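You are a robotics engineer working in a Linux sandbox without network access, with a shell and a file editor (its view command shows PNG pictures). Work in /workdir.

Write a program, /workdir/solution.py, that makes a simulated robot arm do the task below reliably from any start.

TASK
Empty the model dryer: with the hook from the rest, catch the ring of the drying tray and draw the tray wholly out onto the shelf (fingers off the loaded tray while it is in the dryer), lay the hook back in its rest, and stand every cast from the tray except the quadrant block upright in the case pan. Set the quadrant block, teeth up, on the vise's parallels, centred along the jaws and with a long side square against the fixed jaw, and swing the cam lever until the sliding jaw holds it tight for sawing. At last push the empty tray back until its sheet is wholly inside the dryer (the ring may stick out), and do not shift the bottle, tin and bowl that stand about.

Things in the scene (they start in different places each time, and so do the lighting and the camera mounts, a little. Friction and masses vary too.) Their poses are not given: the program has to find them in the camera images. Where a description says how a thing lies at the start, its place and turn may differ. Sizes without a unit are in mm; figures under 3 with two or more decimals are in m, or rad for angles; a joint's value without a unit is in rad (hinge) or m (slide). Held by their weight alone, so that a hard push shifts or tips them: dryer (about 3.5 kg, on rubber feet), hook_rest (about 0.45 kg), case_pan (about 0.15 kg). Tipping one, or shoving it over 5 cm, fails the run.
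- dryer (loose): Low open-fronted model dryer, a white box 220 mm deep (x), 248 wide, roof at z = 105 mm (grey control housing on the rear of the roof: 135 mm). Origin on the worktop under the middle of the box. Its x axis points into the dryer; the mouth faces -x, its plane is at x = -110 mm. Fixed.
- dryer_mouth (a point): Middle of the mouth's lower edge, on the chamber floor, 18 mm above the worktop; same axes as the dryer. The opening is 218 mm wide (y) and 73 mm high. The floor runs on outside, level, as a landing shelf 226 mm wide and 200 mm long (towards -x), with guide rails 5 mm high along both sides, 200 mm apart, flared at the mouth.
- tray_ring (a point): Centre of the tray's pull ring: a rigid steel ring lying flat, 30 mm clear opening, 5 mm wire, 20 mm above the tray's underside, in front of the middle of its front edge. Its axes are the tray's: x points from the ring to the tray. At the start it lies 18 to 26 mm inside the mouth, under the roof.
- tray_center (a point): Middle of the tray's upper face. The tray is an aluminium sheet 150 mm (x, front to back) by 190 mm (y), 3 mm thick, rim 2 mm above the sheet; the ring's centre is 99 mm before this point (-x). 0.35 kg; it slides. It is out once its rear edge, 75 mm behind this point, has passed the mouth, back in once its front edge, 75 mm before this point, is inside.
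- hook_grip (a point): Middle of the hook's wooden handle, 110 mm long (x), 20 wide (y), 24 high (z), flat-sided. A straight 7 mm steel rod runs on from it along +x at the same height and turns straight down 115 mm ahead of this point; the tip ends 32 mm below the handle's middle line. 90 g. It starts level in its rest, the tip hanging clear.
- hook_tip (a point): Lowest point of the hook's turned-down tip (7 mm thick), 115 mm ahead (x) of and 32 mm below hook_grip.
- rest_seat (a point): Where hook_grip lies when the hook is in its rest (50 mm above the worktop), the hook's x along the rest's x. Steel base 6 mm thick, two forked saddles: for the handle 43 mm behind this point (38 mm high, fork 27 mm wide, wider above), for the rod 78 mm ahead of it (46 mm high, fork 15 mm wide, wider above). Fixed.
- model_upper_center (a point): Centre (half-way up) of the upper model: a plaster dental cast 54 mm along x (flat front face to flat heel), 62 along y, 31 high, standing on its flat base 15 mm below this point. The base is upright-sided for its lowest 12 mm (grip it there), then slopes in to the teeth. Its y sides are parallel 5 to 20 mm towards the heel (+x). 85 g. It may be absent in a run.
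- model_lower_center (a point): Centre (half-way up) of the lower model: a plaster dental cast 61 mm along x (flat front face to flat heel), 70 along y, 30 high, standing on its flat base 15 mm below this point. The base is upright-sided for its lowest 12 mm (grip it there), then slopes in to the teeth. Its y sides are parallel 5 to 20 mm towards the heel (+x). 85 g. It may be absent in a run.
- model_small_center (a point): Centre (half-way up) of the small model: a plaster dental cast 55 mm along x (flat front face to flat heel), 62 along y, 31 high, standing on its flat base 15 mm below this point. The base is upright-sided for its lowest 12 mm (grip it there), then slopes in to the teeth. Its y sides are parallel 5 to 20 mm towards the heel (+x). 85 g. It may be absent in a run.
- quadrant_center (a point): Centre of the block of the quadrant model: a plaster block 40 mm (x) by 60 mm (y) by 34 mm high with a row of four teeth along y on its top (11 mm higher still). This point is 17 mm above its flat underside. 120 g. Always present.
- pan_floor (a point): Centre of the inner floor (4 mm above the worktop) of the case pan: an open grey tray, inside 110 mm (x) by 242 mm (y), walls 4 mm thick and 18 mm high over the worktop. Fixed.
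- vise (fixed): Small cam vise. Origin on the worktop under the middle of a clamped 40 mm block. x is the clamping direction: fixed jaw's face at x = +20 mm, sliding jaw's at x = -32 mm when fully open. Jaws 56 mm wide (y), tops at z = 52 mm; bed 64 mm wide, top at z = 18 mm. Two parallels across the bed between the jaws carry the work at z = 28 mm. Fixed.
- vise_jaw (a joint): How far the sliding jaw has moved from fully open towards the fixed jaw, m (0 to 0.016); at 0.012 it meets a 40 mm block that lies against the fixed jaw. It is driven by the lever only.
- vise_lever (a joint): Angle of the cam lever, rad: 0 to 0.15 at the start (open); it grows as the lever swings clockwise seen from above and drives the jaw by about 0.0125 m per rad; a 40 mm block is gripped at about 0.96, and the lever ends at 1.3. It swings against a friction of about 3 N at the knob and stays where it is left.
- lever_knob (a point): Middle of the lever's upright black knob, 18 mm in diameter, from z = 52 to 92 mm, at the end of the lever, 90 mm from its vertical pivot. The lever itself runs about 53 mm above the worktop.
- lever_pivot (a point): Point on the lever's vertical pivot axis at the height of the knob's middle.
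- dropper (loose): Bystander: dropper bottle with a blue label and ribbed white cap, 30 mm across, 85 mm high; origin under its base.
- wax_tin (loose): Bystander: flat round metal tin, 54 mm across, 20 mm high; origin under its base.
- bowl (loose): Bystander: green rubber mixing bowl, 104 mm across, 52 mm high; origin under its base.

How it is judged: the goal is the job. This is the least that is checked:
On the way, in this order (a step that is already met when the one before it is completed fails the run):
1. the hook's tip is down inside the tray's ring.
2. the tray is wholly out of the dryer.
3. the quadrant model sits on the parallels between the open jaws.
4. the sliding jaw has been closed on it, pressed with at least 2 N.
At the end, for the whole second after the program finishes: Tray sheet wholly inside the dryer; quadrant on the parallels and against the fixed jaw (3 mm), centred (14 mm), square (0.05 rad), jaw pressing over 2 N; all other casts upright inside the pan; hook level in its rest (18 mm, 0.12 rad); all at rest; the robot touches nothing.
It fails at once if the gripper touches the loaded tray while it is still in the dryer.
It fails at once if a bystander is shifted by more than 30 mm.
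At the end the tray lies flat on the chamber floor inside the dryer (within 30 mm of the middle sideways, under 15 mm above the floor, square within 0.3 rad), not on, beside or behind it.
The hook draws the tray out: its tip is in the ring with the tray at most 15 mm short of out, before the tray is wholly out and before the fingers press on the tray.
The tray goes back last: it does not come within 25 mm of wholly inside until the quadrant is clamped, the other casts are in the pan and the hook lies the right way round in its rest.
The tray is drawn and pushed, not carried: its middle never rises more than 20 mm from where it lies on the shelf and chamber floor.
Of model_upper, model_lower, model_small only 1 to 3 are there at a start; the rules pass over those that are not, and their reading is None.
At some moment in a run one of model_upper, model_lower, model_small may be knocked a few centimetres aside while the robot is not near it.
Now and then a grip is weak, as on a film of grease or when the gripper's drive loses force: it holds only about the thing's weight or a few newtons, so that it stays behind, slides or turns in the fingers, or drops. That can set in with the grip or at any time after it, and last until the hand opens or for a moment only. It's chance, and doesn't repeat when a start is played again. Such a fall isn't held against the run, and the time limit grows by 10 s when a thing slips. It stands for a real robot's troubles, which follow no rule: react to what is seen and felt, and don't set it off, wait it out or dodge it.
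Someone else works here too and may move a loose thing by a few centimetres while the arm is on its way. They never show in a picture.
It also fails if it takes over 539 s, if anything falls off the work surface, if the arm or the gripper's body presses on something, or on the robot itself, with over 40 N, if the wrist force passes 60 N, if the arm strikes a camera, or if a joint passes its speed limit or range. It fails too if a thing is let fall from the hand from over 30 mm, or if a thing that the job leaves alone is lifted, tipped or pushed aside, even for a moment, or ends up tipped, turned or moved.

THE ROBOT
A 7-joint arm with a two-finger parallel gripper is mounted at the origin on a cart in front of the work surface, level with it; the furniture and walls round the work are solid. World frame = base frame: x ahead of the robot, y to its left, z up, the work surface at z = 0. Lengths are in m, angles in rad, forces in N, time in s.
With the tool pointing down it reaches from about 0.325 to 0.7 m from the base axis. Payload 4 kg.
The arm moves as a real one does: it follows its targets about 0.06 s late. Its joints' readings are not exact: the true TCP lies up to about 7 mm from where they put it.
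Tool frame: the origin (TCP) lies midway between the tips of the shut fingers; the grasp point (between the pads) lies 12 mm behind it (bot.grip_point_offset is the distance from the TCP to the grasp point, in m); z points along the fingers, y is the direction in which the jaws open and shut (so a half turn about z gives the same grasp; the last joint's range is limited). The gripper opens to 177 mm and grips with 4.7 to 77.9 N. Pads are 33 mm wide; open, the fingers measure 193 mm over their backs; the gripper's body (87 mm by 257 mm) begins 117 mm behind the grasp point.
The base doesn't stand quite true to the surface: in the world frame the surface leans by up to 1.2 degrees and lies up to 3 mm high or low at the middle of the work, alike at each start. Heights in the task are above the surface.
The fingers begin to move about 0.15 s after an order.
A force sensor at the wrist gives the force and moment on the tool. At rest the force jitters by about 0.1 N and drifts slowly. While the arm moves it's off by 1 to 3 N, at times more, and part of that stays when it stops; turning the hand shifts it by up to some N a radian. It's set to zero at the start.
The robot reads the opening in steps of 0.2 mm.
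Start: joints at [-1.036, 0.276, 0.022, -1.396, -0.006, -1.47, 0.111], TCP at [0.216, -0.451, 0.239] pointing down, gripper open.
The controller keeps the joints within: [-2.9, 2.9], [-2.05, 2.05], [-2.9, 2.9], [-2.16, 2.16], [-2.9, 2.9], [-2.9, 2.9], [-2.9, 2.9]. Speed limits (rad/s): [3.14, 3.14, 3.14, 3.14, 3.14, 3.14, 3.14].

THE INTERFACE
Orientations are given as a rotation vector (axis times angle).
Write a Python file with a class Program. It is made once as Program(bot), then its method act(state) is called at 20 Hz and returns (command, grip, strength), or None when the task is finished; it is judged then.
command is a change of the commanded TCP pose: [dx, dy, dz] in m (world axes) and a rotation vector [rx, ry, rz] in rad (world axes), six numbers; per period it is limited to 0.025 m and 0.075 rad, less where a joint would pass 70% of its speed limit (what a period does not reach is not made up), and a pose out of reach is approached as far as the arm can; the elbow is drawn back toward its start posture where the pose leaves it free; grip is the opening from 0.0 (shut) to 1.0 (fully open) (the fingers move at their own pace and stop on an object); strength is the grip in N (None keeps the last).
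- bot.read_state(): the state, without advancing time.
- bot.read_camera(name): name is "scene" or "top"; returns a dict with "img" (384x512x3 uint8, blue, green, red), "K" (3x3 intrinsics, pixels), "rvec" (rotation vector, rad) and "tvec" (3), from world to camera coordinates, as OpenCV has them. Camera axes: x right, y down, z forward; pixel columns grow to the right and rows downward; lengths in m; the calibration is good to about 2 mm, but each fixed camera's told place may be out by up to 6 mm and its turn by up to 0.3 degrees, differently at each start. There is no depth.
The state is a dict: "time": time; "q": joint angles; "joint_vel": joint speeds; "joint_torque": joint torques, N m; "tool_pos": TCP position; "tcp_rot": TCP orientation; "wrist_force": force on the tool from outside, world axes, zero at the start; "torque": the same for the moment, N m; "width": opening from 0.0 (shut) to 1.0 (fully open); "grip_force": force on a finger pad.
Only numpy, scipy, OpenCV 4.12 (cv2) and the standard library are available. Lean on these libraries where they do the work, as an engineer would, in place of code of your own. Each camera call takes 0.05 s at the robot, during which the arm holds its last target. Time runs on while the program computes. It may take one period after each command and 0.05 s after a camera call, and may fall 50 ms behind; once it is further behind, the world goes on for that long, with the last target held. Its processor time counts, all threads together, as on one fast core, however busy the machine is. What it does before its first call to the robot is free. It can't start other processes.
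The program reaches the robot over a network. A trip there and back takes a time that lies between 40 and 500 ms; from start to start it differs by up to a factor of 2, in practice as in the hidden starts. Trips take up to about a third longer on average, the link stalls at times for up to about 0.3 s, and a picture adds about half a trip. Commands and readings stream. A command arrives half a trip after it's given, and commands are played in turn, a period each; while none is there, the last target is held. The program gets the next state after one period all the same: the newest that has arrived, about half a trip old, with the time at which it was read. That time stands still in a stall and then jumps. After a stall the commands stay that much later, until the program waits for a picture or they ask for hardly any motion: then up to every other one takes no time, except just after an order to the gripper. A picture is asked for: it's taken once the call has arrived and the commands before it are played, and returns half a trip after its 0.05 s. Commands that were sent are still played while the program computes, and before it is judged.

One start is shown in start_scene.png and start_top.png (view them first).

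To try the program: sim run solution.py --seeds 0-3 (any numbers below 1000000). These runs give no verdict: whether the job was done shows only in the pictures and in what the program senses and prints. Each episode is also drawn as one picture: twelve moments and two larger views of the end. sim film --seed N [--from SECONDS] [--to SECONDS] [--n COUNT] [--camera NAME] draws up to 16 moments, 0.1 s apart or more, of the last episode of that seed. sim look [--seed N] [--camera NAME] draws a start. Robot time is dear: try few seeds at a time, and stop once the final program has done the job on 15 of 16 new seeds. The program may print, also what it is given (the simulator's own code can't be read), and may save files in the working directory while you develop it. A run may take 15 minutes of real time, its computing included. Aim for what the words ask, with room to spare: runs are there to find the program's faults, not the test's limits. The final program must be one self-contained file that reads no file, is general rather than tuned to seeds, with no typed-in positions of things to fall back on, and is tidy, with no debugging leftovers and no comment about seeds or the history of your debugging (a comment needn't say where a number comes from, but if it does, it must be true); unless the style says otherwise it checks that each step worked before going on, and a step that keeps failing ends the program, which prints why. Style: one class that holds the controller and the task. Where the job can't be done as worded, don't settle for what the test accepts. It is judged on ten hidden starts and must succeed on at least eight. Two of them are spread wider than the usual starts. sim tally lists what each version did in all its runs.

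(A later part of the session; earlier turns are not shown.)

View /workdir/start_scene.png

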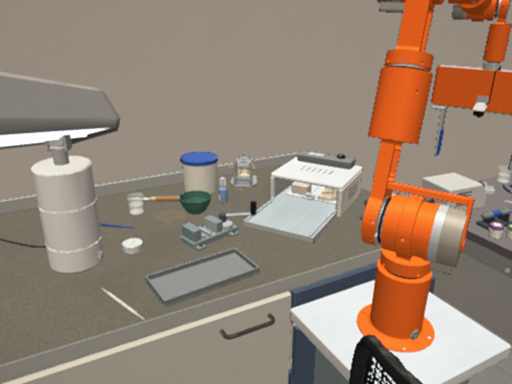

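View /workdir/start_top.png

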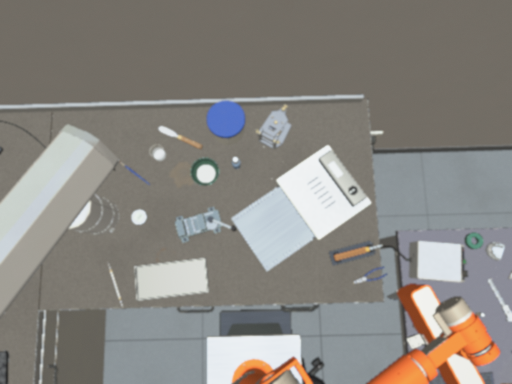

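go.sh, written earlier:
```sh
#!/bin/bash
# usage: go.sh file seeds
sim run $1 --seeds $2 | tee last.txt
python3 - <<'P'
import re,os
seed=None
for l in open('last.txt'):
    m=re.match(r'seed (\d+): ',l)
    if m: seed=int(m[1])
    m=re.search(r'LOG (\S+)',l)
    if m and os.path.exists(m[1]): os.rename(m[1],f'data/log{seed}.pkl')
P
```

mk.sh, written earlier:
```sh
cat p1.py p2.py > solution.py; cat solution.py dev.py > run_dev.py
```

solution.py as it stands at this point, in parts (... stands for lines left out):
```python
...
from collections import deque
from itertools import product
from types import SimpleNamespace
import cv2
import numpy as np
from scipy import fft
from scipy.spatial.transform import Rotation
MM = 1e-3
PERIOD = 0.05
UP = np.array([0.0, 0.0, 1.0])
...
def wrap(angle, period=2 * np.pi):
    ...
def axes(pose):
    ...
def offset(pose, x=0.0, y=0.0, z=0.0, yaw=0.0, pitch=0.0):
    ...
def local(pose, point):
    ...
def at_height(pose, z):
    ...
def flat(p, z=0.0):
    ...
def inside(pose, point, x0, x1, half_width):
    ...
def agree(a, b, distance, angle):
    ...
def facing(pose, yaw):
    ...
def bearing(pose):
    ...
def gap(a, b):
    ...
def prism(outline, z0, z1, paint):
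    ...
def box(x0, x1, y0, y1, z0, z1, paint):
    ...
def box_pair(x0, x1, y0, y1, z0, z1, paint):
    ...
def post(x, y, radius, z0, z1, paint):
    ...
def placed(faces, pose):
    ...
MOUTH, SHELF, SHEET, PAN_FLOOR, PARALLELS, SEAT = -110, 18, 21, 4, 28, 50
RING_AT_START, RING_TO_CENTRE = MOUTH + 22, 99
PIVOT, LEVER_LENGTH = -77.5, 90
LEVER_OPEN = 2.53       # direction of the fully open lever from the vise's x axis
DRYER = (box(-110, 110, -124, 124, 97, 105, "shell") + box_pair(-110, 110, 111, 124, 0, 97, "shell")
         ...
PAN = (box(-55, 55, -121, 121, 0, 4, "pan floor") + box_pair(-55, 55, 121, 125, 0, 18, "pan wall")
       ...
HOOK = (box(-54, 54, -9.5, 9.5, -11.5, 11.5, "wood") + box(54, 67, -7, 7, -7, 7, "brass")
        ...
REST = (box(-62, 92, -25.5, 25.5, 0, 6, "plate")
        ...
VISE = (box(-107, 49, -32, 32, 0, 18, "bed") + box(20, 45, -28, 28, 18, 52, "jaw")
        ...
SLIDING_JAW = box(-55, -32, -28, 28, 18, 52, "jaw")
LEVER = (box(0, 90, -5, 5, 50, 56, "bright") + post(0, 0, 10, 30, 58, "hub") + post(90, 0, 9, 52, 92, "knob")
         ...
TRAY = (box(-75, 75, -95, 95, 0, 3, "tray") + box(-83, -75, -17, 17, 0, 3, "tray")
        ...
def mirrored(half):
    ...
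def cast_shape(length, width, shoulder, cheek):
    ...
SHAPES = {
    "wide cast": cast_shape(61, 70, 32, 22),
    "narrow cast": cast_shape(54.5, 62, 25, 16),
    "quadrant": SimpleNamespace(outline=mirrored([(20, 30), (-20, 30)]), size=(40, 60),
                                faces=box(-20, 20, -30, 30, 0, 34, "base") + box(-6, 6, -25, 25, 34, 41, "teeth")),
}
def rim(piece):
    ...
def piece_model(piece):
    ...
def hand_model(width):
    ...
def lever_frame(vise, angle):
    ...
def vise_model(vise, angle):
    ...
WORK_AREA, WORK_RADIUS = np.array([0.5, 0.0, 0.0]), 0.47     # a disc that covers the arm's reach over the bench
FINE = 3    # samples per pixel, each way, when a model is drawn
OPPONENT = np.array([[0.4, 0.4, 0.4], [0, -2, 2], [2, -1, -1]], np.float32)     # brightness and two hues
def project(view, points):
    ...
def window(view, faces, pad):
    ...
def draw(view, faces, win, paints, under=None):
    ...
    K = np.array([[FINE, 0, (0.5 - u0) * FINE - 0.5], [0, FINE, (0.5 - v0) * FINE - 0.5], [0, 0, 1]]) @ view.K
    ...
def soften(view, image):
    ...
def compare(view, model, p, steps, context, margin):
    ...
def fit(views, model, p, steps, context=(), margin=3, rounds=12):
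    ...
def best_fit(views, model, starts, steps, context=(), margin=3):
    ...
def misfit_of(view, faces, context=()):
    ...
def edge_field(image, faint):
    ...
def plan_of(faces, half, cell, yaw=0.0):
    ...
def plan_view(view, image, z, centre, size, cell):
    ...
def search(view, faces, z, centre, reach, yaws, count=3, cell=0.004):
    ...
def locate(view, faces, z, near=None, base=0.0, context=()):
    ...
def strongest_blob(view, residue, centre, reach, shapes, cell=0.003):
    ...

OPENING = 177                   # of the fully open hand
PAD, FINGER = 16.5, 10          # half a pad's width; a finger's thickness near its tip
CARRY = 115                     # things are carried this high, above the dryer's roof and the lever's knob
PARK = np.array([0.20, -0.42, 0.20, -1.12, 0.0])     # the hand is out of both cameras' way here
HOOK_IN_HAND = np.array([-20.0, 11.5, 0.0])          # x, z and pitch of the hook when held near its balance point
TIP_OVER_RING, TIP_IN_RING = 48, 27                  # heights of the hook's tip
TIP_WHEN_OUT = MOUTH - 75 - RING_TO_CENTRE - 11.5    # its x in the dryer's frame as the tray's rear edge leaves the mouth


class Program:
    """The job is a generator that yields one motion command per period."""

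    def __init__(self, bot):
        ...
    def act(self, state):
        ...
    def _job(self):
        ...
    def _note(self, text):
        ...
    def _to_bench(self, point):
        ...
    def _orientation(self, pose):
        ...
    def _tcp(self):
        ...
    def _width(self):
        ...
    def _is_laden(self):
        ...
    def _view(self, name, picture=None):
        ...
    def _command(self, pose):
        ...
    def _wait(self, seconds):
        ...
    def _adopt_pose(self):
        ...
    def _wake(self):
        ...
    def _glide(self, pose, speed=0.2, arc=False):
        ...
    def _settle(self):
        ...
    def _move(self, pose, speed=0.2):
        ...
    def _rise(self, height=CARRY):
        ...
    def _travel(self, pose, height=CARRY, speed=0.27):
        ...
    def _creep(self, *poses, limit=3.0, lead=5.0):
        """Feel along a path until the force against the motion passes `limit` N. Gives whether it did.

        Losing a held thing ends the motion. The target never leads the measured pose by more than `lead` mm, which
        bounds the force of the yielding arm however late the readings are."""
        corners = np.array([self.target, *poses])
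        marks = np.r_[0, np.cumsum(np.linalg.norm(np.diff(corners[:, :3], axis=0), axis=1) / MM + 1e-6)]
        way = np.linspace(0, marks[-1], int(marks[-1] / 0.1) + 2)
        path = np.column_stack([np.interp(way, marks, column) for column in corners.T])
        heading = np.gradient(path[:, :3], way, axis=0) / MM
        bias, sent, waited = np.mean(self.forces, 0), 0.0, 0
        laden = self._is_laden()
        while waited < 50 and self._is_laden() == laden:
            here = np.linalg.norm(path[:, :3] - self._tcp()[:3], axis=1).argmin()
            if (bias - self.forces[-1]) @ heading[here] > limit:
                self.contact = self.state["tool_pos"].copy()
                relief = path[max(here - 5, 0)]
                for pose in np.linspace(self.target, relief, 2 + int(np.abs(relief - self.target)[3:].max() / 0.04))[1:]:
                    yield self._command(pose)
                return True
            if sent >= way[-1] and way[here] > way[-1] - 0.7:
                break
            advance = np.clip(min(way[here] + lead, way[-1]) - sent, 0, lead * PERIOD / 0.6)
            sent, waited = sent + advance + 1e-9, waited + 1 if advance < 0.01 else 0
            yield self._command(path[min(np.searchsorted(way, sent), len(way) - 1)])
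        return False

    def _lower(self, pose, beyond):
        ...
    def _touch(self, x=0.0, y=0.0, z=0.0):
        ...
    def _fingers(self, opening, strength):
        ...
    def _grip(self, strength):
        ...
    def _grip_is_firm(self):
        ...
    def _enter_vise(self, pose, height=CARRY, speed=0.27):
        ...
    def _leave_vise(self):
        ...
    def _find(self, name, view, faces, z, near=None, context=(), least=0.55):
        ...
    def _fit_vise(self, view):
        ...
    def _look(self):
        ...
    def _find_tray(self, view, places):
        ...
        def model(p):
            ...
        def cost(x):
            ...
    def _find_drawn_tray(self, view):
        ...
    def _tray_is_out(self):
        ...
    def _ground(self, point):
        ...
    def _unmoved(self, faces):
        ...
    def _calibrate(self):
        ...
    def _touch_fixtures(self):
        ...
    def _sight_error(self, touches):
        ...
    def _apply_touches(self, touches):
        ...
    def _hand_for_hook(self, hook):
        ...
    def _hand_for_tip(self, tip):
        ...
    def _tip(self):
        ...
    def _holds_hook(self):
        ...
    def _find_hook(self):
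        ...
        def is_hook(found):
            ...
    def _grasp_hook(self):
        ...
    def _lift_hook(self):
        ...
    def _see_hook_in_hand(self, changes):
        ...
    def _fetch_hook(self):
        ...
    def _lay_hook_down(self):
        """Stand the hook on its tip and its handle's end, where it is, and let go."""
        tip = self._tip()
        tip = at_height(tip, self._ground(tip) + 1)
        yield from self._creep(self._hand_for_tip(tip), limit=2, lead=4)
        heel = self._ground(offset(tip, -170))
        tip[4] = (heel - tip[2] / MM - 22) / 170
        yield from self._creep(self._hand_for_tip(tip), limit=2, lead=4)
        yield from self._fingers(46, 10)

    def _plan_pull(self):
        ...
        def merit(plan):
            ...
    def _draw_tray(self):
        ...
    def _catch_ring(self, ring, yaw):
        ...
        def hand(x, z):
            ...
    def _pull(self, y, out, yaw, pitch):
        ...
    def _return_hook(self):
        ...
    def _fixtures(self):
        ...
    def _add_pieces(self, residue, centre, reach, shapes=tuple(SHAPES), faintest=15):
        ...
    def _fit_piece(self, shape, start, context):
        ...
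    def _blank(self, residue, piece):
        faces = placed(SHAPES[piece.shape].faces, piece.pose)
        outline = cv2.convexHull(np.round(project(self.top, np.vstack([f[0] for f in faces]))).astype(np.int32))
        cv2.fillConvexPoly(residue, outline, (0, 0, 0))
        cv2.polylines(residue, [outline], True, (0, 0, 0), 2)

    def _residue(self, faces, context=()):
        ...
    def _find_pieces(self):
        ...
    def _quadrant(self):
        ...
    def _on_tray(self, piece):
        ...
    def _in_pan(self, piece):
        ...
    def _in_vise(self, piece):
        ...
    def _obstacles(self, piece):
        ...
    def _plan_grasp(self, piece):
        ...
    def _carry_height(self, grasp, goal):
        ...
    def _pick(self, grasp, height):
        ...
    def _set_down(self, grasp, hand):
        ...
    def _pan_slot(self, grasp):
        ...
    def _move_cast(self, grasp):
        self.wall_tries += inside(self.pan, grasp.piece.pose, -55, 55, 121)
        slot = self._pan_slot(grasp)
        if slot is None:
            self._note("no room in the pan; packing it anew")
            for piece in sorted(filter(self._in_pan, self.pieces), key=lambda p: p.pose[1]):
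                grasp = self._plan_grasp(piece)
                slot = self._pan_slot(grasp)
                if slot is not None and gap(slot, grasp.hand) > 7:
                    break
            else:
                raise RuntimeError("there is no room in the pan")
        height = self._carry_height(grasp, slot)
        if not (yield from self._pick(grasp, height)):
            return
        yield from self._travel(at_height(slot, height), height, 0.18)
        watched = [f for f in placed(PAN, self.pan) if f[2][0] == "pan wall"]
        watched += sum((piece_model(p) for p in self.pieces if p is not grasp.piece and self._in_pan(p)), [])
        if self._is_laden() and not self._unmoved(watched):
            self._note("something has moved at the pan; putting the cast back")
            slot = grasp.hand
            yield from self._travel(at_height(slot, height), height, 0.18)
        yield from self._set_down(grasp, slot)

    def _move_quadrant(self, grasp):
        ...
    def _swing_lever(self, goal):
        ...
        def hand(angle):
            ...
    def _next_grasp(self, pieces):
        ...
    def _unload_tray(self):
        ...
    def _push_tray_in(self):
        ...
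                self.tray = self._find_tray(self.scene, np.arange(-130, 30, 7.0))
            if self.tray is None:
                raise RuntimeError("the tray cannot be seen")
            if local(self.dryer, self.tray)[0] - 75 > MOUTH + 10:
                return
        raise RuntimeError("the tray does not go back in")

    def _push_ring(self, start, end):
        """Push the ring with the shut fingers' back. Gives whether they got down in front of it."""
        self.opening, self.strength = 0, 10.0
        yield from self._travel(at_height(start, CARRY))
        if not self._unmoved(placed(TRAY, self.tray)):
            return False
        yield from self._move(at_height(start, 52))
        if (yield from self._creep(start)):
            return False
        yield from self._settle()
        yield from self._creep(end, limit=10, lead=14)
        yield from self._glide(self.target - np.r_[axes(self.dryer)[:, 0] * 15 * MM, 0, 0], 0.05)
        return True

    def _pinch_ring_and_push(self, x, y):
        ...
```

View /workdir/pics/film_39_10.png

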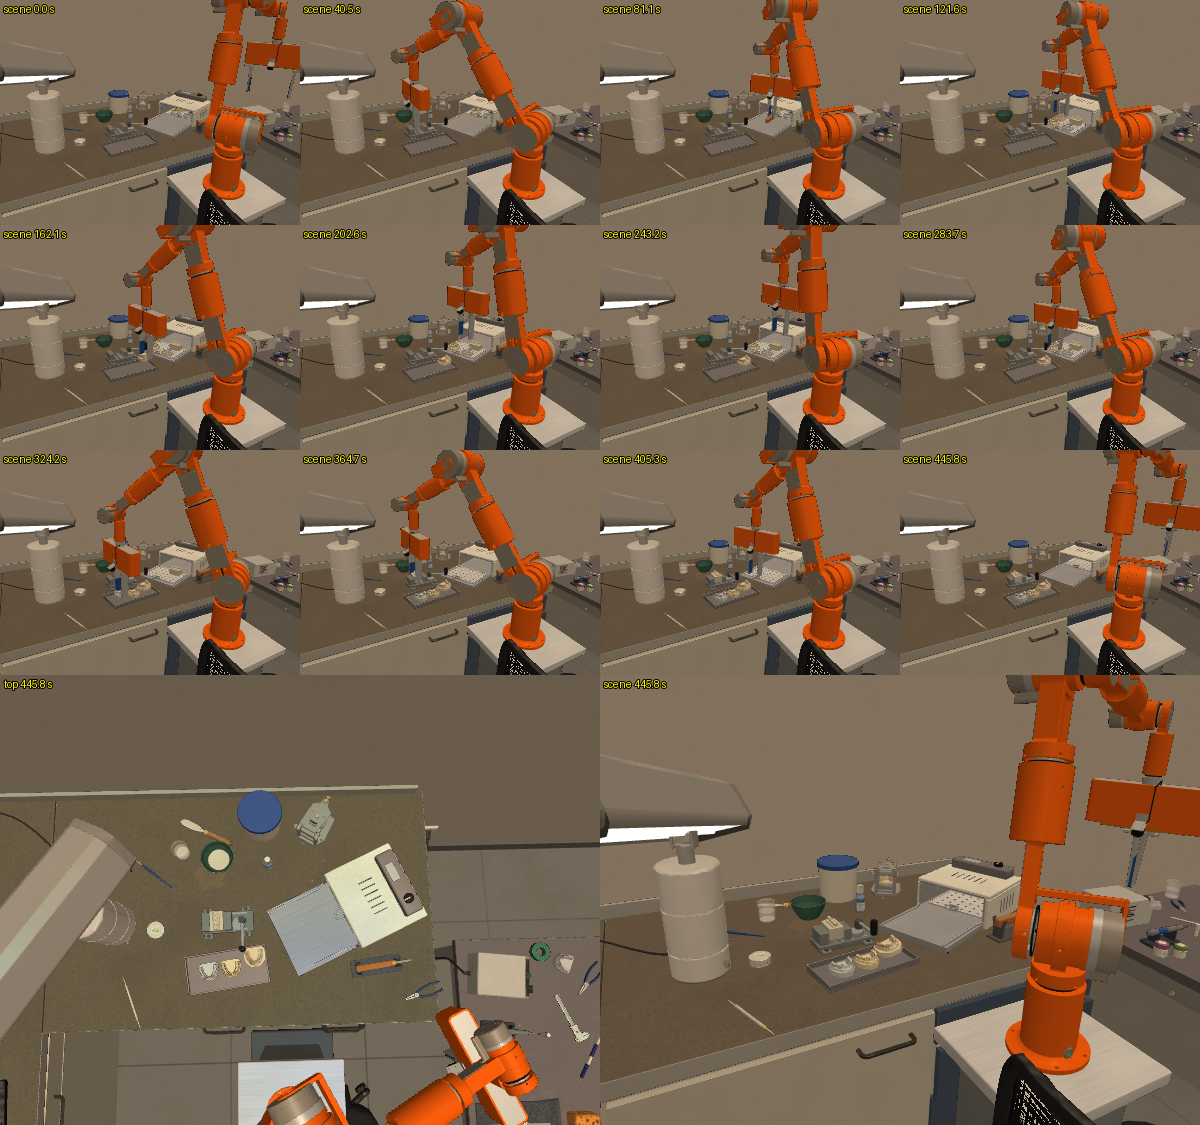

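```bash
cd /workdir && cat > t.py <<'E'
exec(open('off.py').read())
for seed,a,b in ((11,88.5,100),(13,130,141)):
    L,P=logs(seed)
    d=P[-1]['mem']['dryer']
    for l in L[::3]:
        if a<l['time']<b: print('%.2f'%l['time'],l['where'][-32:],local(d,l['tcp']).round(1),round(l['tcp'][4],3),local(d,l['cmd']).round(1),np.round(l['wrist_force'],1),round(l['width']*177,1),round(l['grip_force'],1))
    print()
E
python3 t.py
```

```text
88.53 _draw_tray/_pull/_creep [-355.8   -0.2   47.6] 0.0 [-361.    -0.    47.5] [-0.  -0.5 -0.9] 19.8 60.0
88.72 _draw_tray/_pull/_creep [-355.8   -0.3   47.6] 0.0 [-365.    -0.    47.5] [ 0.1 -0.5 -0.8] 19.8 60.0
88.85 _draw_tray/_pull/_creep [-356.1   -0.2   47.6] 0.0 [-369.    -0.    47.5] [-0.3 -1.  -1.2] 19.8 60.0
88.98 _draw_tray/_pull/_creep [-357.9    0.3   47.4] -0.0 [-373.     0.    47.5] [ 0.5 -1.2 -0.1] 19.8 60.0
89.16 _draw_tray/_pull/_creep [-363.6   -0.    47.2] -0.0 [-377.    -0.    47.5] [ 0.9 -1.1 -0.5] 19.8 60.0
89.32 _draw_tray/_pull/_creep [-368.9    0.1   47.4] 0.0 [-381.     0.    47.5] [ 0.  -0.5  0.1] 20.7 0.0
89.42 _draw_tray/_pull/_creep [-373.4    0.7   47.5] 0.0 [-385.    -0.    47.5] [-0.2  0.2  0. ] 21.5 0.0
89.60 _draw_tray/_pull/_creep [-377.6    0.4   47.5] 0.0 [-389.    -0.    47.5] [ 0.4 -0.1 -0.4] 21.5 0.0
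89.77 _draw_tray/_pull/_creep [-381.3    0.1   47.5] 0.0 [-393.    -0.    47.5] [ 0.5 -0.2  0. ] 21.5 0.0
89.87 _draw_tray/_pull/_creep [-383.7    0.1   47.5] 0.0 [-397.    -0.    47.5] [-0.4 -0.  -0.1] 21.5 0.0
90.06 _draw_tray/_pull/_creep [-388.6    0.    47.5] -0.0 [-401.1   -0.    47.5] [-0.5  0.4  0. ] 21.5 0.0
90.22 _draw_tray/_pull/_creep [-392.5    0.    47.5] -0.0 [-405.1   -0.    47.5] [ 0.1 -0.7 -0.7] 21.5 0.0
90.36 _draw_tray/_pull/_creep [-396.1    0.    47.5] -0.0 [-409.1   -0.    47.5] [-0.4 -0.1  0.3] 21.5 0.0
90.49 _draw_tray/_pull/_creep [-399.7    0.    47.5] 0.0 [-413.1   -0.    47.5] [-0.9  0.5  0.5] 21.5 0.0
90.60 _draw_tray/_pull/_creep [-402.7    0.    47.5] 0.0 [-417.1   -0.    47.5] [-0.2 -0.5 -0.1] 21.5 0.0
90.78 _draw_tray/_pull/_creep [-407.5   -0.    47.5] -0.0 [-419.2   -0.    47.5] [-0.2  0.4  0.5] 21.5 0.0
90.97 _draw_tray/_pull/_creep [-412.6    0.    47.5] -0.0 [-419.2   -0.    47.5] [-0.2  0.4  0.1] 21.5 0.0
91.12 _draw_tray/_pull/_creep [-416.5    0.    47.5] 0.0 [-419.2   -0.    47.5] [-0.3  0.5 -0.3] 21.5 0.0
91.97 _draw_tray/_lay_hook_down/_creep [-419.2   -0.2   47.6] 0.0 [-419.2   -0.    46.8] [0.2 0.1 0.2] 21.5 0.0
92.12 _draw_tray/_lay_hook_down/_creep [-419.2   -0.2   47.6] 0.0 [-419.2   -0.    45.8] [ 0.3  0.1 -0.1] 21.5 0.0
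92.28 _draw_tray/_lay_hook_down/_creep [-419.2   -0.2   47.6] 0.0 [-419.2   -0.    44.8] [0.3 0.  0.1] 21.5 0.0
92.38 _draw_tray/_lay_hook_down/_creep [-419.2   -0.2   47.6] -0.0 [-419.2   -0.    43.8] [ 0.  -0.1  0.3] 21.5 0.0
92.58 _draw_tray/_lay_hook_down/_creep [-419.1    0.9   47.2] -0.0 [-419.2   -0.    43. ] [-0.1 -0.2  0.7] 13.4 0.0
92.71 _draw_tray/_lay_hook_down/_creep [-419.1    1.2   46.2] -0.0 [-419.2   -0.    42. ] [ 0.7 -0.3  0.7] 0.9 0.0
92.83 _draw_tray/_lay_hook_down/_creep [-419.2    0.7   44.8] -0.0 [-419.3   -0.    41. ] [-0.6  0.   0.6] 0.4 0.0
93.01 _draw_tray/_lay_hook_down/_creep [-419.2    0.3   43.5] -0.0 [-419.3   -0.    40. ] [-0.2 -0.3  0. ] 0.4 0.0
93.17 _draw_tray/_lay_hook_down/_creep [-420.1    0.1   42.2] -0.003 [-419.4   -0.    39. ] [ 0.3 -0.4 -0.4] 0.4 0.0
93.30 _draw_tray/_lay_hook_down/_creep [-419.7    0.1   41.3] -0.007 [-419.4   -0.    38. ] [-0.1  0.2 -0.2] 0.4 0.0
93.46 _draw_tray/_lay_hook_down/_creep [-419.5    0.    40.2] -0.012 [-419.5   -0.    37. ] [-0.7 -0.2  0.2] 0.4 0.0
93.60 _draw_tray/_lay_hook_down/_creep [-419.5    0.    39.3] -0.015 [-419.6    0.    36. ] [-0.4  0.6  0. ] 0.4 0.0
93.78 _draw_tray/_lay_hook_down/_creep [-419.5    0.    38.2] -0.02 [-419.6   -0.    35. ] [-0.5  0.1  0.1] 0.4 0.0
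93.90 _draw_tray/_lay_hook_down/_creep [-419.5    0.    37.3] -0.023 [-419.7   -0.    34. ] [0.2 0.6 0.5] 0.4 0.0
94.06 _draw_tray/_lay_hook_down/_creep [-419.6   -0.    36.3] -0.027 [-419.7   -0.    33. ] [-0.2  0.4  0.9] 0.4 0.0
94.21 _draw_tray/_lay_hook_down/_creep [-419.6   -0.    35.3] -0.031 [-419.8    0.    32. ] [-0.5  0.2 -0.3] 0.4 0.0
94.34 _draw_tray/_lay_hook_down/_creep [-419.6    0.    34.4] -0.035 [-419.8    0.    31. ] [ 0.1  0.1 -0.4] 0.4 0.0
94.53 _draw_tray/_lay_hook_down/_creep [-419.8   -0.    33.2] -0.039 [-419.9   -0.    30.1] [-0.4 -0.   0.4] 0.4 0.0
94.65 _draw_tray/_lay_hook_down/_creep [-419.8    0.    32.4] -0.043 [-419.9   -0.    29.1] [-0.  -0.   0.4] 0.4 0.0
94.82 _draw_tray/_lay_hook_down/_creep [-419.8   -0.    31.3] -0.047 [-420.    -0.    28.1] [-0.3 -0.3  0.2] 0.4 0.0
94.96 _draw_tray/_lay_hook_down/_creep [-419.8    0.1   30.4] -0.051 [-420.    -0.    27.1] [ 0.1 -0.1  2.1] 0.4 0.6
95.12 raw_tray/_lay_hook_down/_fingers [-419.8    0.2   30. ] -0.055 [-419.8   -0.    30.7] [-0.6  0.3  6.9] 0.4 3.0
95.28 raw_tray/_lay_hook_down/_fingers [-419.8    0.3   29.7] -0.059 [-419.8   -0.    30.7] [-0.6  0.9 10.8] 0.4 5.3
95.40 raw_tray/_lay_hook_down/_fingers [-419.8    0.6   29.5] -0.063 [-419.8   -0.    30.7] [-1.4  1.  15.1] 0.4 7.4
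95.51 raw_tray/_lay_hook_down/_fingers [-418.9   -0.    29.8] -0.055 [-419.8   -0.    30.7] [-0.1  0.2  9.7] 0.6 4.3
95.69 raw_tray/_lay_hook_down/_fingers [-417.9   -0.2   29.6] -0.054 [-419.8   -0.    30.7] [ 1.6 -0.1  3.7] 9.9 1.3
95.87 raw_tray/_lay_hook_down/_fingers [-419.2   -1.4   29.2] -0.051 [-419.8   -0.    30.7] [ 0.3  0.2 -0. ] 41.5 0.0
96.01 _tray/_look/_travel/_rise/_glide [-419.6   -1.7   29.1] -0.05 [-419.8   -0.    34.8] [0.2 0.1 0. ] 45.7 0.0
96.16 _tray/_look/_travel/_rise/_glide [-419.7   -1.1   29.5] -0.049 [-419.8   -0.    52.6] [ 0.1  0.  -0.3] 46.1 0.0
96.30 _tray/_look/_travel/_rise/_glide [-419.7   -0.7   29.7] -0.049 [-419.8   -0.    77.1] [ 0.1 -0.2  0.4] 46.1 0.0
96.45 _tray/_look/_travel/_rise/_glide [-419.9   -0.8   33.5] -0.049 [-419.8   -0.   100.2] [ 0.2  0.2 -1.8] 46.1 0.0
96.58 _tray/_look/_travel/_rise/_glide [-420.2   -0.3   47.5] -0.048 [-419.8   -0.   113.9] [ 1.3 -0.  -0.6] 46.1 0.0
96.77 _draw_tray/_look/_travel/_glide [-420.3    0.1   78.5] -0.047 [-417.1   -0.6  115.4] [ 0.7  0.6 -2.2] 46.1 0.0
96.91 _draw_tray/_look/_travel/_glide [-420.7    0.4  100.4] -0.047 [-403.2   -3.9  117.2] [ 0.1  0.6 -0.1] 46.1 0.0
97.07 _draw_tray/_look/_travel/_glide [-420.4    0.5  114.5] -0.047 [-379.2  -10.5  120.4] [-0.6 -0.5  1.9] 46.1 0.0
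97.22 _draw_tray/_look/_travel/_glide [-417.9   -0.5  115.4] -0.047 [-347.2  -21.6  124.8] [ 0.2  0.7 -0.2] 46.1 0.0
97.37 _draw_tray/_look/_travel/_glide [-406.    -3.1  116.6] -0.048 [-309.3  -38.   130.2] [ 0.1 -0.1  0.6] 46.1 0.0
97.53 _draw_tray/_look/_travel/_glide [-382.7   -9.4  119.8] -0.047 [-267.9  -60.8  136.3] [ 0.2  0.1 -0.8] 46.1 0.0
97.65 _draw_tray/_look/_travel/_glide [-356.9  -17.8  123.3] -0.045 [-225.4  -90.1  143. ] [ 0.3 -0.2 -0.2] 46.1 0.0
97.82 _draw_tray/_look/_travel/_glide [-315.9  -34.7  129. ] -0.042 [-184.4 -125.9  150.2] [ 1.8 -1.5 -0.9] 46.1 0.0
97.97 _draw_tray/_look/_travel/_glide [-274.9  -56.4  135.1] -0.038 [-146.9 -167.   157.5] [ 0.8 -1.1 -0.5] 46.1 0.0
98.12 _draw_tray/_look/_travel/_glide [-232.4  -84.7  141.7] -0.034 [-114.5 -212.2  164.8] [0.2 0.1 0.3] 46.1 0.0
98.26 _draw_tray/_look/_travel/_glide [-193.1 -117.4  148.4] -0.03 [ -88.4 -259.3  172. ] [ 3.1  0.4 -0.6] 46.1 0.0
98.41 _draw_tray/_look/_travel/_glide [-154.6 -157.5  155.7] -0.026 [ -68.9 -306.1  178.7] [ 0.6  2.1 -2.1] 46.1 0.0
98.53 _draw_tray/_look/_travel/_glide [-126.1 -194.4  161.8] -0.023 [ -55.6 -350.3  184.8] [ 0.5 -0.6  2.4] 46.1 0.0
98.72 _draw_tray/_look/_travel/_glide [ -92.1 -251.7  170.7] -0.017 [ -47.7 -389.7  190.2] [0.3 0.9 3.1] 46.1 0.0
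98.87 _draw_tray/_look/_travel/_glide [ -71.5 -298.8  177.7] -0.014 [ -43.7 -422.2  194.6] [ 0.8 -0.8  0.4] 46.1 0.0
99.00 _draw_tray/_look/_travel/_glide [ -58.5 -338.9  183.5] -0.011 [ -42.2 -446.1  197.8] [ 0.3  0.1 -0.3] 46.1 0.0
99.17 _draw_tray/_look/_travel/_glide [ -48.1 -386.5  190. ] -0.007 [ -42.  -459.8  199.6] [ 0.6 -1.4 -1.2] 46.1 0.0
99.33 _draw_tray/_look/_travel/_settle [ -43.7 -421.1  194.3] -0.004 [ -41.9 -462.5  200. ] [-0.6 -0.2 -1.4] 46.1 0.0
99.47 _draw_tray/_look/_travel/_settle [ -42.4 -445.3  197.3] -0.001 [ -41.9 -462.5  200. ] [-0.4 -1.5  0.1] 46.1 0.0
99.55 _draw_tray/_look/_travel/_settle [ -42.2 -455.7  198.6] -0.001 [ -41.9 -462.5  200. ] [-0.5 -0.8  0.1] 46.1 0.0
99.78 tray/_look/_travel/_settle/_wait [ -41.7 -463.3  200.3] -0.001 [ -41.9 -462.5  200. ] [-0.   0.5 -0. ] 46.1 0.0
99.90 _hook/_grasp_hook/_travel/_glide [ -41.  -460.8  200.9] -0.002 [ -41.9 -461.8  199.9] [-0.2 -0.8 -0.3] 46.1 0.0

130.06 _draw_tray/_catch_ring/_creep [-289.4    0.2   50.4] 0.0 [-289.4    0.2   47.5] [ 0.8  0.2 -1. ] 19.8 16.9
130.15 _draw_tray/_catch_ring/_creep [-289.4    0.2   49.8] 0.0 [-289.4    0.2   47.5] [ 0.7  0.1 -1.1] 19.8 16.9
130.25 _draw_tray/_catch_ring/_creep [-289.4    0.2   49.2] 0.0 [-289.4    0.2   47.5] [ 1.1  0.3 -1.2] 19.8 16.9
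130.51 _draw_tray/_pull/_creep [-289.4    0.2   47.6] 0.0 [-290.8    0.2   47.5] [ 0.5 -0.  -1.1] 19.8 16.9
131.39 _draw_tray/_pull/_creep [-289.5    0.    47.4] 0.0 [-294.8    0.1   47.5] [ 0.9  0.4 -0.7] 19.8 16.9
131.55 _draw_tray/_pull/_creep [-289.5    0.    47.3] 0.0 [-298.7    0.    47.5] [ 0.9  0.4 -0.9] 19.8 16.9
131.69 _draw_tray/_pull/_creep [-289.5    0.    47.3] 0.0 [-300.    -0.    47.5] [ 1.   0.3 -0.8] 19.8 16.9
131.87 _draw_tray/_pull/_creep [-290.9    0.3   46.9] 0.0 [-300.    -0.    47.5] [ 1.5 -0.7 -0.8] 19.8 16.9
132.01 _draw_tray/_pull/_creep [-295.5   -0.2   45.7] 0.002 [-300.    -0.    47.5] [ 0.5  0.8 -1.3] 19.8 16.9
132.15 _draw_tray/_pull/_creep [-299.    -0.1   46.5] 0.001 [-300.    -0.    47.5] [ 0.8  0.4 -1.4] 19.8 16.9
133.05 _draw_tray/_lay_hook_down/_creep [-300.    -0.    47.4] -0.0 [-300.    -0.    46.8] [ 0.8  0.4 -1.6] 19.8 16.9
133.28 _draw_tray/_lay_hook_down/_creep [-300.1   -0.    47.4] 0.0 [-300.    -0.    45.8] [ 0.8  0.4 -1.8] 19.8 16.9
133.42 _draw_tray/_lay_hook_down/_creep [-300.1   -0.    47.4] 0.0 [-300.    -0.    44.8] [ 0.9  0.4 -1.8] 19.8 16.9
133.58 _draw_tray/_lay_hook_down/_creep [-300.    -0.    47.4] -0.0 [-300.    -0.    43.7] [ 0.8  0.3 -1.7] 19.8 16.9
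133.73 _draw_tray/_lay_hook_down/_creep [-299.9    0.2   47.4] -0.0 [-300.    -0.    43.4] [ 1.2  0.4 -1.5] 19.8 16.9
133.87 _draw_tray/_lay_hook_down/_creep [-299.9    0.5   47.2] -0.001 [-300.    -0.    43.2] [ 1.1  0.5 -1.8] 19.8 16.9
133.98 _draw_tray/_lay_hook_down/_creep [-299.9    0.6   46.9] -0.001 [-300.    -0.    42.9] [ 1.2  0.5 -1.5] 19.8 16.9
134.17 _draw_tray/_lay_hook_down/_creep [-299.9    0.4   45.4] -0.001 [-300.    -0.    42.1] [ 0.8  0.7 -1.3] 19.8 16.9
134.32 _draw_tray/_lay_hook_down/_creep [-300.     0.1   43.8] -0.0 [-300.    -0.    41.1] [ 0.9  0.2 -1.6] 19.8 16.9
134.42 _draw_tray/_lay_hook_down/_creep [-300.     0.1   43.5] -0.0 [-300.    -0.    40.1] [ 0.8  0.1 -1.2] 19.8 16.9
134.61 _draw_tray/_lay_hook_down/_creep [-300.     0.1   43. ] -0.0 [-300.    -0.    39.5] [ 0.6  0.4 -1.3] 19.8 16.9
134.79 _draw_tray/_lay_hook_down/_creep [-300.1   -0.1   41.7] 0.0 [-300.    -0.    39.5] [ 0.6  0.  -1.7] 19.8 16.9
134.94 _draw_tray/_lay_hook_down/_creep [-300.1   -0.1   41. ] 0.0 [-300.    -0.    39.5] [ 0.5  0.5 -1.6] 19.8 16.9
135.08 _draw_tray/_lay_hook_down/_creep [-300.     0.1   40.5] -0.0 [-300.    -0.    39.5] [ 0.8  0.2 -1.5] 19.8 16.9
135.19 _draw_tray/_lay_hook_down/_creep [-300.1   -0.    39.8] 0.0 [-300.1   -0.    38.4] [ 0.9  0.4 -1.3] 19.8 16.9
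135.33 _draw_tray/_lay_hook_down/_creep [-300.1   -0.    39.5] 0.0 [-300.2   -0.    37.4] [ 0.7  0.4 -1.1] 19.8 16.9
135.51 _draw_tray/_lay_hook_down/_creep [-300.1   -0.1   39.5] 0.0 [-300.3   -0.    36.4] [ 0.8  0.4 -1.4] 19.8 16.9
135.69 _draw_tray/_lay_hook_down/_creep [-300.     0.1   39.3] -0.001 [-300.4   -0.    35.4] [ 0.8  0.1 -0.7] 19.8 16.9
135.82 _draw_tray/_lay_hook_down/_creep [-301.1    0.1   37.5] -0.009 [-300.5   -0.    34.4] [ 0.8  0.8 -1.6] 19.8 16.9
135.95 _draw_tray/_lay_hook_down/_creep [-301.2   -0.2   36.5] -0.015 [-300.6   -0.    33.4] [ 0.8  0.2 -1.7] 19.8 16.9
136.13 _draw_tray/_lay_hook_down/_creep [-300.7   -0.5   35.4] -0.026 [-300.7   -0.    32.4] [ 0.8  0.5 -2.1] 19.8 16.9
136.28 _draw_tray/_lay_hook_down/_creep [-300.6   -0.2   35.1] -0.037 [-300.8   -0.    31.4] [ 0.9  0.4 -1.5] 19.8 16.9
136.39 _draw_tray/_lay_hook_down/_creep [-300.7   -0.1   34.7] -0.045 [-300.8   -0.    30.6] [ 0.2  0.1 -1.3] 19.8 16.9
136.57 _draw_tray/_lay_hook_down/_creep [-300.7   -0.1   33.9] -0.057 [-300.9   -0.    29.7] [ 1.3 -0.  -1.3] 19.8 16.9
136.72 _draw_tray/_lay_hook_down/_creep [-300.9   -0.4   32.9] -0.068 [-301.    -0.    28.9] [ 0.7  0.3 -1.4] 19.8 16.9
136.89 _draw_tray/_lay_hook_down/_creep [-301.1   -1.    31.8] -0.079 [-301.1   -0.    28. ] [ 0.7  0.3 -0.8] 19.8 16.9
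137.03 _draw_tray/_lay_hook_down/_creep [-301.1   -0.5   30.9] -0.089 [-301.2   -0.    27. ] [ 0.2  0.1 -1.1] 19.8 16.9
137.17 _draw_tray/_lay_hook_down/_creep [-300.9   -0.3   30.2] -0.096 [-301.3   -0.    26.1] [ 0.9  0.6 -1.3] 19.8 16.9
137.32 _draw_tray/_lay_hook_down/_creep [-301.    -0.1   29.4] -0.105 [-301.3   -0.    25.3] [ 0.5  0.5 -1.1] 19.8 16.9
137.47 _draw_tray/_lay_hook_down/_creep [-301.1   -0.1   28.4] -0.115 [-301.4   -0.    24.4] [ 0.6  0.3 -1.7] 19.8 16.9
137.62 _draw_tray/_lay_hook_down/_creep [-301.2    0.    27.6] -0.125 [-301.5   -0.    23.5] [ 1.3  0.3 -1.3] 19.8 16.9
137.77 _draw_tray/_lay_hook_down/_creep [-301.4    0.1   26.8] -0.135 [-301.6   -0.    22.7] [ 1.4  0.3 -1.4] 19.8 16.9
137.88 _draw_tray/_lay_hook_down/_creep [-301.2    0.3   26.5] -0.142 [-301.6   -0.    22.4] [ 1.  -0.1 -1.5] 19.8 16.9
138.07 _draw_tray/_lay_hook_down/_creep [-301.3    0.4   25.8] -0.153 [-301.7   -0.    21.7] [ 1.   0.2 -1.7] 19.8 16.9
138.22 _draw_tray/_lay_hook_down/_creep [-301.3    0.6   25.1] -0.163 [-301.7   -0.    21.1] [ 1.2 -0.1 -1.1] 19.8 16.9
138.39 _draw_tray/_lay_hook_down/_creep [-301.4    0.3   23.6] -0.172 [-301.8   -0.    20.1] [ 1.3 -0.3 -1.4] 19.8 16.9
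138.51 _draw_tray/_lay_hook_down/_creep [-301.5    0.2   22.8] -0.176 [-301.9   -0.    19.1] [ 1.6  0.2 -1.1] 19.8 16.9
138.68 _draw_tray/_lay_hook_down/_creep [-301.5    0.1   21.9] -0.184 [-302.    -0.    18.1] [ 1.2 -0.3 -1.3] 19.8 16.9
138.81 _draw_tray/_lay_hook_down/_creep [-301.4    0.    21.4] -0.189 [-302.1   -0.    17.3] [ 1.2 -0.3 -1.5] 19.8 16.9
138.95 _draw_tray/_lay_hook_down/_creep [-301.4   -0.1   20.4] -0.199 [-302.2   -0.    16.4] [ 1.7 -0.5 -1.8] 19.8 16.9
139.12 _draw_tray/_lay_hook_down/_creep [-301.7    0.1   19.7] -0.21 [-301.8   -0.    20.3] [ 0.5 -0.2  3.1] 19.8 17.2
139.27 raw_tray/_lay_hook_down/_fingers [-302.     1.1   19.4] -0.221 [-301.8   -0.    20.3] [-0.8  2.1  9.9] 19.8 17.5
139.41 raw_tray/_lay_hook_down/_fingers [-302.1    1.9   19.2] -0.23 [-301.8   -0.    20.3] [-1.5  2.1 13.7] 20.0 17.3
139.53 raw_tray/_lay_hook_down/_fingers [-302.     2.5   19.2] -0.237 [-301.8   -0.    20.3] [-2.2  2.7 17. ] 20.0 17.8
139.72 raw_tray/_lay_hook_down/_fingers [-302.2    3.1   19.2] -0.211 [-301.8   -0.    20.3] [1.4 6.4 7.4] 20.0 14.7
139.83 raw_tray/_lay_hook_down/_fingers [-302.2    3.    19.2] -0.202 [-301.8   -0.    20.3] [1.1 4.8 7. ] 20.0 14.7
139.99 raw_tray/_lay_hook_down/_fingers [-302.    -6.3   18.9] -0.199 [-301.8   -0.    20.3] [-18.8   3.   23.7] 40.4 13.0
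140.16 _tray/_look/_travel/_rise/_glide [-302.    -8.9   19. ] -0.199 [-301.8   -0.    24.4] [-20.2   1.4  25.1] 45.7 14.0
140.28 _tray/_look/_travel/_rise/_glide [-302.1   -8.9   19. ] -0.199 [-301.8   -0.    42.3] [-20.2   1.5  25.2] 45.7 14.0
140.48 _tray/_look/_travel/_rise/_glide [-302.   -9.   19.] -0.199 [-301.8   -0.    67.6] [-20.5   1.6  25.1] 45.7 14.0
140.62 _tray/_look/_travel/_rise/_glide [-302.1   -9.    19. ] -0.199 [-301.8   -0.    93. ] [-20.4   1.5  25.1] 45.7 14.0
140.75 _tray/_look/_travel/_rise/_glide [-302.1   -6.    20.2] -0.198 [-301.8   -0.   110.9] [ 1.1  3.5 -3.2] 45.9 0.1
140.92 _draw_tray/_look/_travel/_glide [-302.6   -2.6   35.5] -0.199 [-301.1   -0.4  115.1] [ 1.4  1.5 -1.7] 46.1 0.0
```

```bash
cd /workdir && python3 - <<'E'
s=open('p2.py').read()
def rep(a,b):
    global s
    assert s.count(a)==1,a
    s=s.replace(a,b)
rep('''        yield from self._creep(self._hand_for_tip(tip), limit=2, lead=4)
        yield from self._fingers(46, 10)
''','''        if self._holds_hook() and (yield from self._creep(self._hand_for_tip(tip), limit=2, lead=4)):
            yield from self._move(offset(self.target, z=1.5))
        if self._holds_hook():
            yield from self._fingers(46, 10)
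''')
rep('''        if self._is_laden() and not self._unmoved(watched):''','''        if self._on_tray(grasp.piece) and self._is_laden() and not self._unmoved(watched):''')
rep('''TIP_WHEN_OUT = MOUTH - 75 - RING_TO_CENTRE - 11.5    # its x in the dryer's frame as the tray's rear edge leaves the mouth''',
'''TIP_WHEN_OUT = MOUTH - 75 - RING_TO_CENTRE - 11.5    # its x in the dryer's frame as the tray leaves the mouth''')
rep('''                for pose in np.linspace(self.target, relief, 2 + int(np.abs(relief - self.target)[3:].max() / 0.04))[1:]:
''','''                periods = 1 + int(np.abs(relief - self.target)[3:].max() / 0.04)
                for pose in np.linspace(self.target, relief, periods + 1)[1:]:
''')
open('p2.py','w').write(s)
E
sh mk.sh; awk 'length>120{print FILENAME": "FNR": "$0}' p1.py p2.py; python3 -m pyflakes solution.py 2>&1|head; python3 - <<'E'
import re,collections
s=open('/workdir/solution.py').read()
c=collections.Counter(re.findall(r'[A-Za-z_]\w*',s))
for n in set(re.findall(r'def (\w+)',s))|set(re.findall(r'\b[A-Z_]{3,}\b',s))|set(re.findall(r'self\.(\w+)',s)):
    if c[n]<2: print(n)
E
```

```text
p1.py: 171:     return [(corners, normal, (id(piece), paint)) for corners, normal, paint in placed(SHAPES[piece.shape].faces, piece.pose)]
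p2.py: 440:         self.hook = locate(self.top, lying, 5, found.pose, z, others + placed(REST, self.rest)).pose + [0, 0, 0, 0, pitch]
p2.py: 529:                     room = min([room] + [gap(point, at) - radius - r for at, r, top in things if point[2] / MM < top + 4])
p2.py: 931:             start, end = (facing(offset(self.dryer, along - 28.5, across, SHELF + 9, np.pi / 2), bearing(self.dryer) + 0.7)
p2.py: 934:             crowded = gap(knob, start) < 34 or any(inside(start, point, -20, 20, 12) for p in self.pieces for point in rim(p))
MORPH_ELLIPSE
BORDER_REPLICATE
INTER_LINEAR
__init__
act
```

```bash
cd /workdir && python3 - <<'E'
def rep(f,a,b):
    s=open(f).read()
    assert s.count(a)==1,a
    open(f,'w').write(s.replace(a,b))
rep('p1.py','''    return [(corners, normal, (id(piece), paint)) for corners, normal, paint in placed(SHAPES[piece.shape].faces, piece.pose)]
''','''    faces = placed(SHAPES[piece.shape].faces, piece.pose)
    return [(corners, normal, (id(piece), paint)) for corners, normal, paint in faces]
''')
rep('p2.py','''        self.hook = locate(self.top, lying, 5, found.pose, z, others + placed(REST, self.rest)).pose + [0, 0, 0, 0, pitch]
''','''        self.hook = locate(self.top, lying, 5, found.pose, z, others + placed(REST, self.rest)).pose
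        self.hook[4] = pitch
''')
rep('p2.py','''                    room = min([room] + [gap(point, at) - radius - r for at, r, top in things if point[2] / MM < top + 4])
''','''                    gaps = [gap(point, at) - radius - r for at, r, top in things if point[2] / MM < top + 4]
                    room = min([room] + gaps)
''')
rep('p2.py','''            start, end = (facing(offset(self.dryer, along - 28.5, across, SHELF + 9, np.pi / 2), bearing(self.dryer) + 0.7)
                          for along, across in ((x - 7, y), (MOUTH + 2, y / 2)))
''','''            start, end = self._hand_for_push(x - 7, y), self._hand_for_push(MOUTH + 2, y / 2)
''')
rep('p2.py','''            crowded = gap(knob, start) < 34 or any(inside(start, point, -20, 20, 12) for p in self.pieces for point in rim(p))
''','''            crowded = gap(knob, start) < 34 or any(inside(start, at, -20, 20, 12) for p in self.pieces for at in rim(p))
''')
rep('p2.py','''    def _push_ring(self, start, end):
''','''    def _hand_for_push(self, x, y):
        """The shut fingers' pose when their back meets a ring centred at (x, y) in the dryer's frame."""
        return facing(offset(self.dryer, x - 28.5, y, SHELF + 9, np.pi / 2), bearing(self.dryer) + 0.7)

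    def _push_ring(self, start, end):
''')
E
sh mk.sh; awk 'length>120{print FILENAME": "FNR": "$0}' solution.py; ./go.sh run_dev.py 100-103
```

```text
seed 100: ran (269.52 s, 18.57 s of it while the program computed)
  peaks (forces smoothed over 0.04 s; joint_speed as a share of its limit): {'wrist_N': 21.25, 'joint_speed': 0.41}; upsets: ['model_lower knocked at 23.7 s']
  printed:
      fix [0.0052 0.011  0.     0.0066 0.    ] bench [ 0.0179 -0.0036  0.    ] vise resid [-1.8 -0.2  0. ]
      hook True [-0.3  0.3 50. ] -0.0
      inhand [-19.83  10.6   -0.02]
      t=69 plan (28, 0.2, 0)
      inhand [-14.44  10.27   0.  ]  inhand [-17.73  11.64   0.  ]  inhand [-18.76  11.13  -0.  ]  inhand [-16.9   11.17   0.01]  inhand [-19.02  12.05   0.01]  inhand [-17.58  10.57  -0.02]  hook True [-4.6  0.4 50. ] -0.01
      t=114 tray [-210.7    0.3] | wide@z21[-33. -11.] q0.79 quad@z21[39. 46.] q0.68 narr@z21[ 38. -47.] q0.77
      pick h79 wide cast merit 5.0 span 61.0 width 59.8 True
      t=145 tray [-210.9    0.3] | quad@z21[39. 46.] q0.68 narr@z21[ 38. -47.] q0.78 wide@pan[  1. -80.] q0.77
      pick h79 narrow cast merit 5.0 span 54.5 width 53.1 True
      t=176 tray [-210.9    0.3] | quad@z21[39. 46.] q0.68 narr@pan[ 1. -5.] q0.79 wide@pan[  1. -80.] q0.76
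      pick h114 quadrant merit 5.0 span 60.0 width 59.8 True
      t=213 tray [-211.1    0.3] | narr@pan[ 1. -4.] q0.79 wide@pan[  0. -80.] q0.76 quad@vise[-3. -1.] q0.83
      lever True 1.109
      t=239 tray [-211.3    0.1] | narr@pan[ 1. -5.] q0.78 wide@pan[  0. -80.] q0.76 quad@vise[-2. -1.] q0.78
      hook True [-4.6  0.4 50. ] -0.01
      tray end (array([-7.4, -1. ]), np.float64(-0.01))
    Done after 265 s.
    LOG data/run_63456099.pkl
seed 101: ran (348.29 s, 21.94 s of it while the program computed)
  peaks (forces smoothed over 0.04 s; joint_speed as a share of its limit): {'wrist_N': 24.84, 'joint_speed': 0.38}; upsets: ['model_upper knocked at 32.5 s']
  printed:
      fix [0.0031 0.0028 0.     0.0056 0.    ] bench [ 0.0182 -0.004   0.    ] vise resid [-1.  -0.4  0. ]
      hook True [ 0.2 -0.  50. ] -0.0
      inhand [-19.87   6.83  -0.02]78 s: the hook has shifted in the fingers
    
      t=78 plan (28, 0.2, 0)
      inhand [-20.07  12.51  -0.02]  inhand [-22.13  13.73  -0.03]  inhand [-21.42  11.97  -0.03]  inhand [-22.46  10.78  -0.01]  inhand [-21.56  10.41  -0.02]  inhand [-19.96   8.05  -0.03]  hook True [-2.3 -0.5 50. ] -0.0
      t=133 tray [-210.1    0.3] | narr@z21[-38. -47.] q0.71 wide@z21[-35.  44.] q0.78 narr@z21[ 34. -64.] q0.77 quad@z21[36. 47.] q0.74
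      pick h105 narrow cast merit 5.0 span 54.5 width 53.6 True
      t=169 tray [-210.4    0.2] | wide@z21[-35.  45.] q0.79 narr@z21[ 34. -64.] q0.77 quad@z21[36. 47.] q0.74 narr@pan[  1. -83.] q0.73
      pick h105 wide cast merit 5.0 span 61.0 width 60.0 True
      t=206 tray [-210.4    0.2] | quad@z21[36. 47.] q0.74 narr@z21[ 34. -64.] q0.78 wide@pan[  1. -12.] q0.76 narr@pan[  0. -82.] q0.74
      pick h105 narrow cast merit 5.0 span 54.5 width 52.9 True
      t=242 tray [-210.5    0.2] | quad@z21[36. 47.] q0.75 narr@pan[  0. -82.] q0.72 wide@pan[  1. -13.] q0.75 narr@pan[ 2. 61.] q0.79
      pick h114 quadrant merit 5.0 span 60.0 width 59.8 True
      t=284 tray [-210.4    0.2] | narr@pan[  0. -82.] q0.72 wide@pan[  1. -13.] q0.75 narr@pan[ 2. 61.] q0.79 quad@vise[-2. -1.] q0.70
      lever True 1.131
      t=314 tray [-210.4    0.1] | wide@pan[  1. -12.] q0.75 narr@pan[  0. -82.] q0.74 narr@pan[ 2. 61.] q0.78 quad@vise[-1. -1.] q0.62
      hook True [-2.2 -0.5 50. ] -0.0
      tray end (array([-12.7,   1.5]), np.float64(0.003))
    Done after 344 s.
    LOG data/run_64258517.pkl
seed 102: ran (270.73 s, 15.56 s of it while the program computed)
  peaks (forces smoothed over 0.04 s; joint_speed as a share of its limit): {'wrist_N': 24.18, 'joint_speed': 0.35}; upsets: ['case_pan was moved 26 mm at 35.9 s', 'model_upper knocked at 58.8 s']
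  printed:
      fix [-0.0039 -0.0012  0.      0.0038  0.    ] bench [ 0.0186 -0.0034  0.    ] vise resid [ 0.3 -0.2  0. ]
      hook True [ 1.9  0.4 50. ] -0.0
      inhand [-20.47  10.51  -0.02]
      t=79 plan (20, -0.45, 0.25)
      inhand [-19.48  11.53  -0.01]  inhand [-17.81  11.65  -0.02]  inhand [-20.06  11.8   -0.02]  inhand [-19.72  11.62  -0.  ]  inhand [-20.37  11.59  -0.  ]  inhand [-20.39   9.07  -0.02]  hook True [-2.6 -0.1 50. ] -0.01
      t=130 tray [-201.    -2.4] | narr@z21[-32. -15.] q0.68 quad@z21[-34.  45.] q0.61
      pick h105 narrow cast merit -1.0 span 62.0 width 59.3 True
      t=167 tray [-201.    -2.4] | quad@z21[-35.  46.] q0.63 narr@pan[-7. 64.] q0.74
      pick h114 quadrant merit 5.0 span 60.0 width 60.2 True
      t=206 tray [-201.    -2.3] | narr@pan[-7. 64.] q0.74 quad@vise[-4. -1.] q0.63
      lever True 1.135
      t=235 tray [-201.    -2.4] | narr@pan[-7. 64.] q0.75 quad@vise[ 0. -1.] q0.61
      hook True [-2.6 -0.  50. ] -0.01
      tray end (array([-11.1,  -3.4]), np.float64(-0.013))
    Done after 266 s.
    LOG data/run_63453863.pkl
seed 103: ran (318.7 s, 22.52 s of it while the program computed)
  peaks (forces smoothed over 0.04 s; joint_speed as a share of its limit): {'wrist_N': 35.13, 'joint_speed': 0.44}; upsets: ['case_pan was moved 18 mm at 34.1 s', 'model_upper knocked at 37.7 s']
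  printed:
      fix [ 0.0031 -0.0107  0.      0.0058  0.    ] bench [ 0.0179 -0.0036  0.    ] vise resid [-1.7 -0.1  0. ]
      hook True [-0.2 -0.  50. ] -0.0
      inhand [-20.67   9.41  -0.  ]
      t=76 plan (28, 0, 0)
      WEAK at 78.3 _draw_tray/_catch_ring/_travel/_glide 16.3
      inhand [-16.25  11.28  -0.01]  inhand [-11.28   4.49  -0.2 ]93 s: the hook slips; laying it down to grip it afresh
      hook False [-226.5  127.4   24.3] 0.31
      hook False [-226.5  127.4   24.3] 0.31
      inhand [-22.2   18.56   0.08]119 s: the hook has shifted in the fingers
    
      t=119 plan (28, 0, 0)
      inhand [-17.91  18.77   0.1 ]  inhand [-18.45  20.35   0.1 ]  inhand [-18.15  19.27   0.09]  inhand [-19.73  19.29   0.09]  inhand [-19.93  19.97   0.09]  inhand [-22.34  18.7    0.08]147 s: the tray is not out; trying again
    
      t=147 plan (28, 0, 0)
      inhand [-17.87  19.36   0.1 ]  inhand [-18.18  20.12   0.1 ]  inhand [-18.52  19.35   0.09]  inhand [-18.74  19.21   0.09]  inhand [-19.57  19.78   0.09]  inhand [-22.52  18.69   0.08]175 s: the tray is not out; trying again
    
      t=175 plan (28, 0, 0)
      inhand [-18.02  19.     0.11]  inhand [-17.41  19.5    0.1 ]  inhand [-18.78  19.4    0.09]  inhand [-18.35  19.12   0.09]  inhand [-19.75  19.75   0.09]  inhand [-22.69  18.76   0.08]203 s: the tray is not out; trying again
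    
      t=203 plan (28, 0, 0)
      inhand [-17.78  18.93   0.11]  inhand [-18.63  20.56   0.1 ]  inhand [-18.59  19.5    0.09]  inhand [-18.63  19.14   0.09]  inhand [-19.05  19.69   0.09]  inhand [-22.82  18.73   0.08]232 s: the tray is not out; trying again
    
      t=232 plan (28, 0, 0)
      inhand [-17.91  19.26   0.1 ]  inhand [-18.43  20.21   0.1 ]  inhand [-18.96  19.52   0.09]  inhand [-18.95  19.22   0.09]  inhand [-19.05  19.71   0.09]  inhand [-22.82  18.75   0.08]261 s: the tray is not out; trying again
    
      t=261 plan (28, 0, 0)
      inhand [-17.81  19.27   0.1 ]  inhand [-18.71  19.55   0.09]  inhand [-19.36  19.28   0.09]  inhand [-19.6   19.79   0.09]  inhand [-22.83  18.7    0.08]287 s: the tray is not out; trying again
    
      t=287 plan (28, 0, 0)
      inhand [-18.29  19.81   0.1 ]  inhand [-17.67  19.8    0.1 ]  inhand [-18.52  19.49   0.09]  inhand [-18.96  19.31   0.09]  inhand [-18.97  19.69   0.09]  inhand [-22.84  18.86   0.08]316 s: the tray is not out; trying again
    Stopped after 316 s: the tray cannot be drawn out.
    LOG data/run_64970992.pkl
seed 100 drawn, picture: /workdir/pics/film_43_100.png
seed 101 drawn, picture: /workdir/pics/film_43_101.png
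seed 102 drawn, picture: /workdir/pics/film_43_102.png
seed 103 drawn, picture: /workdir/pics/film_43_103.png
4 run
```

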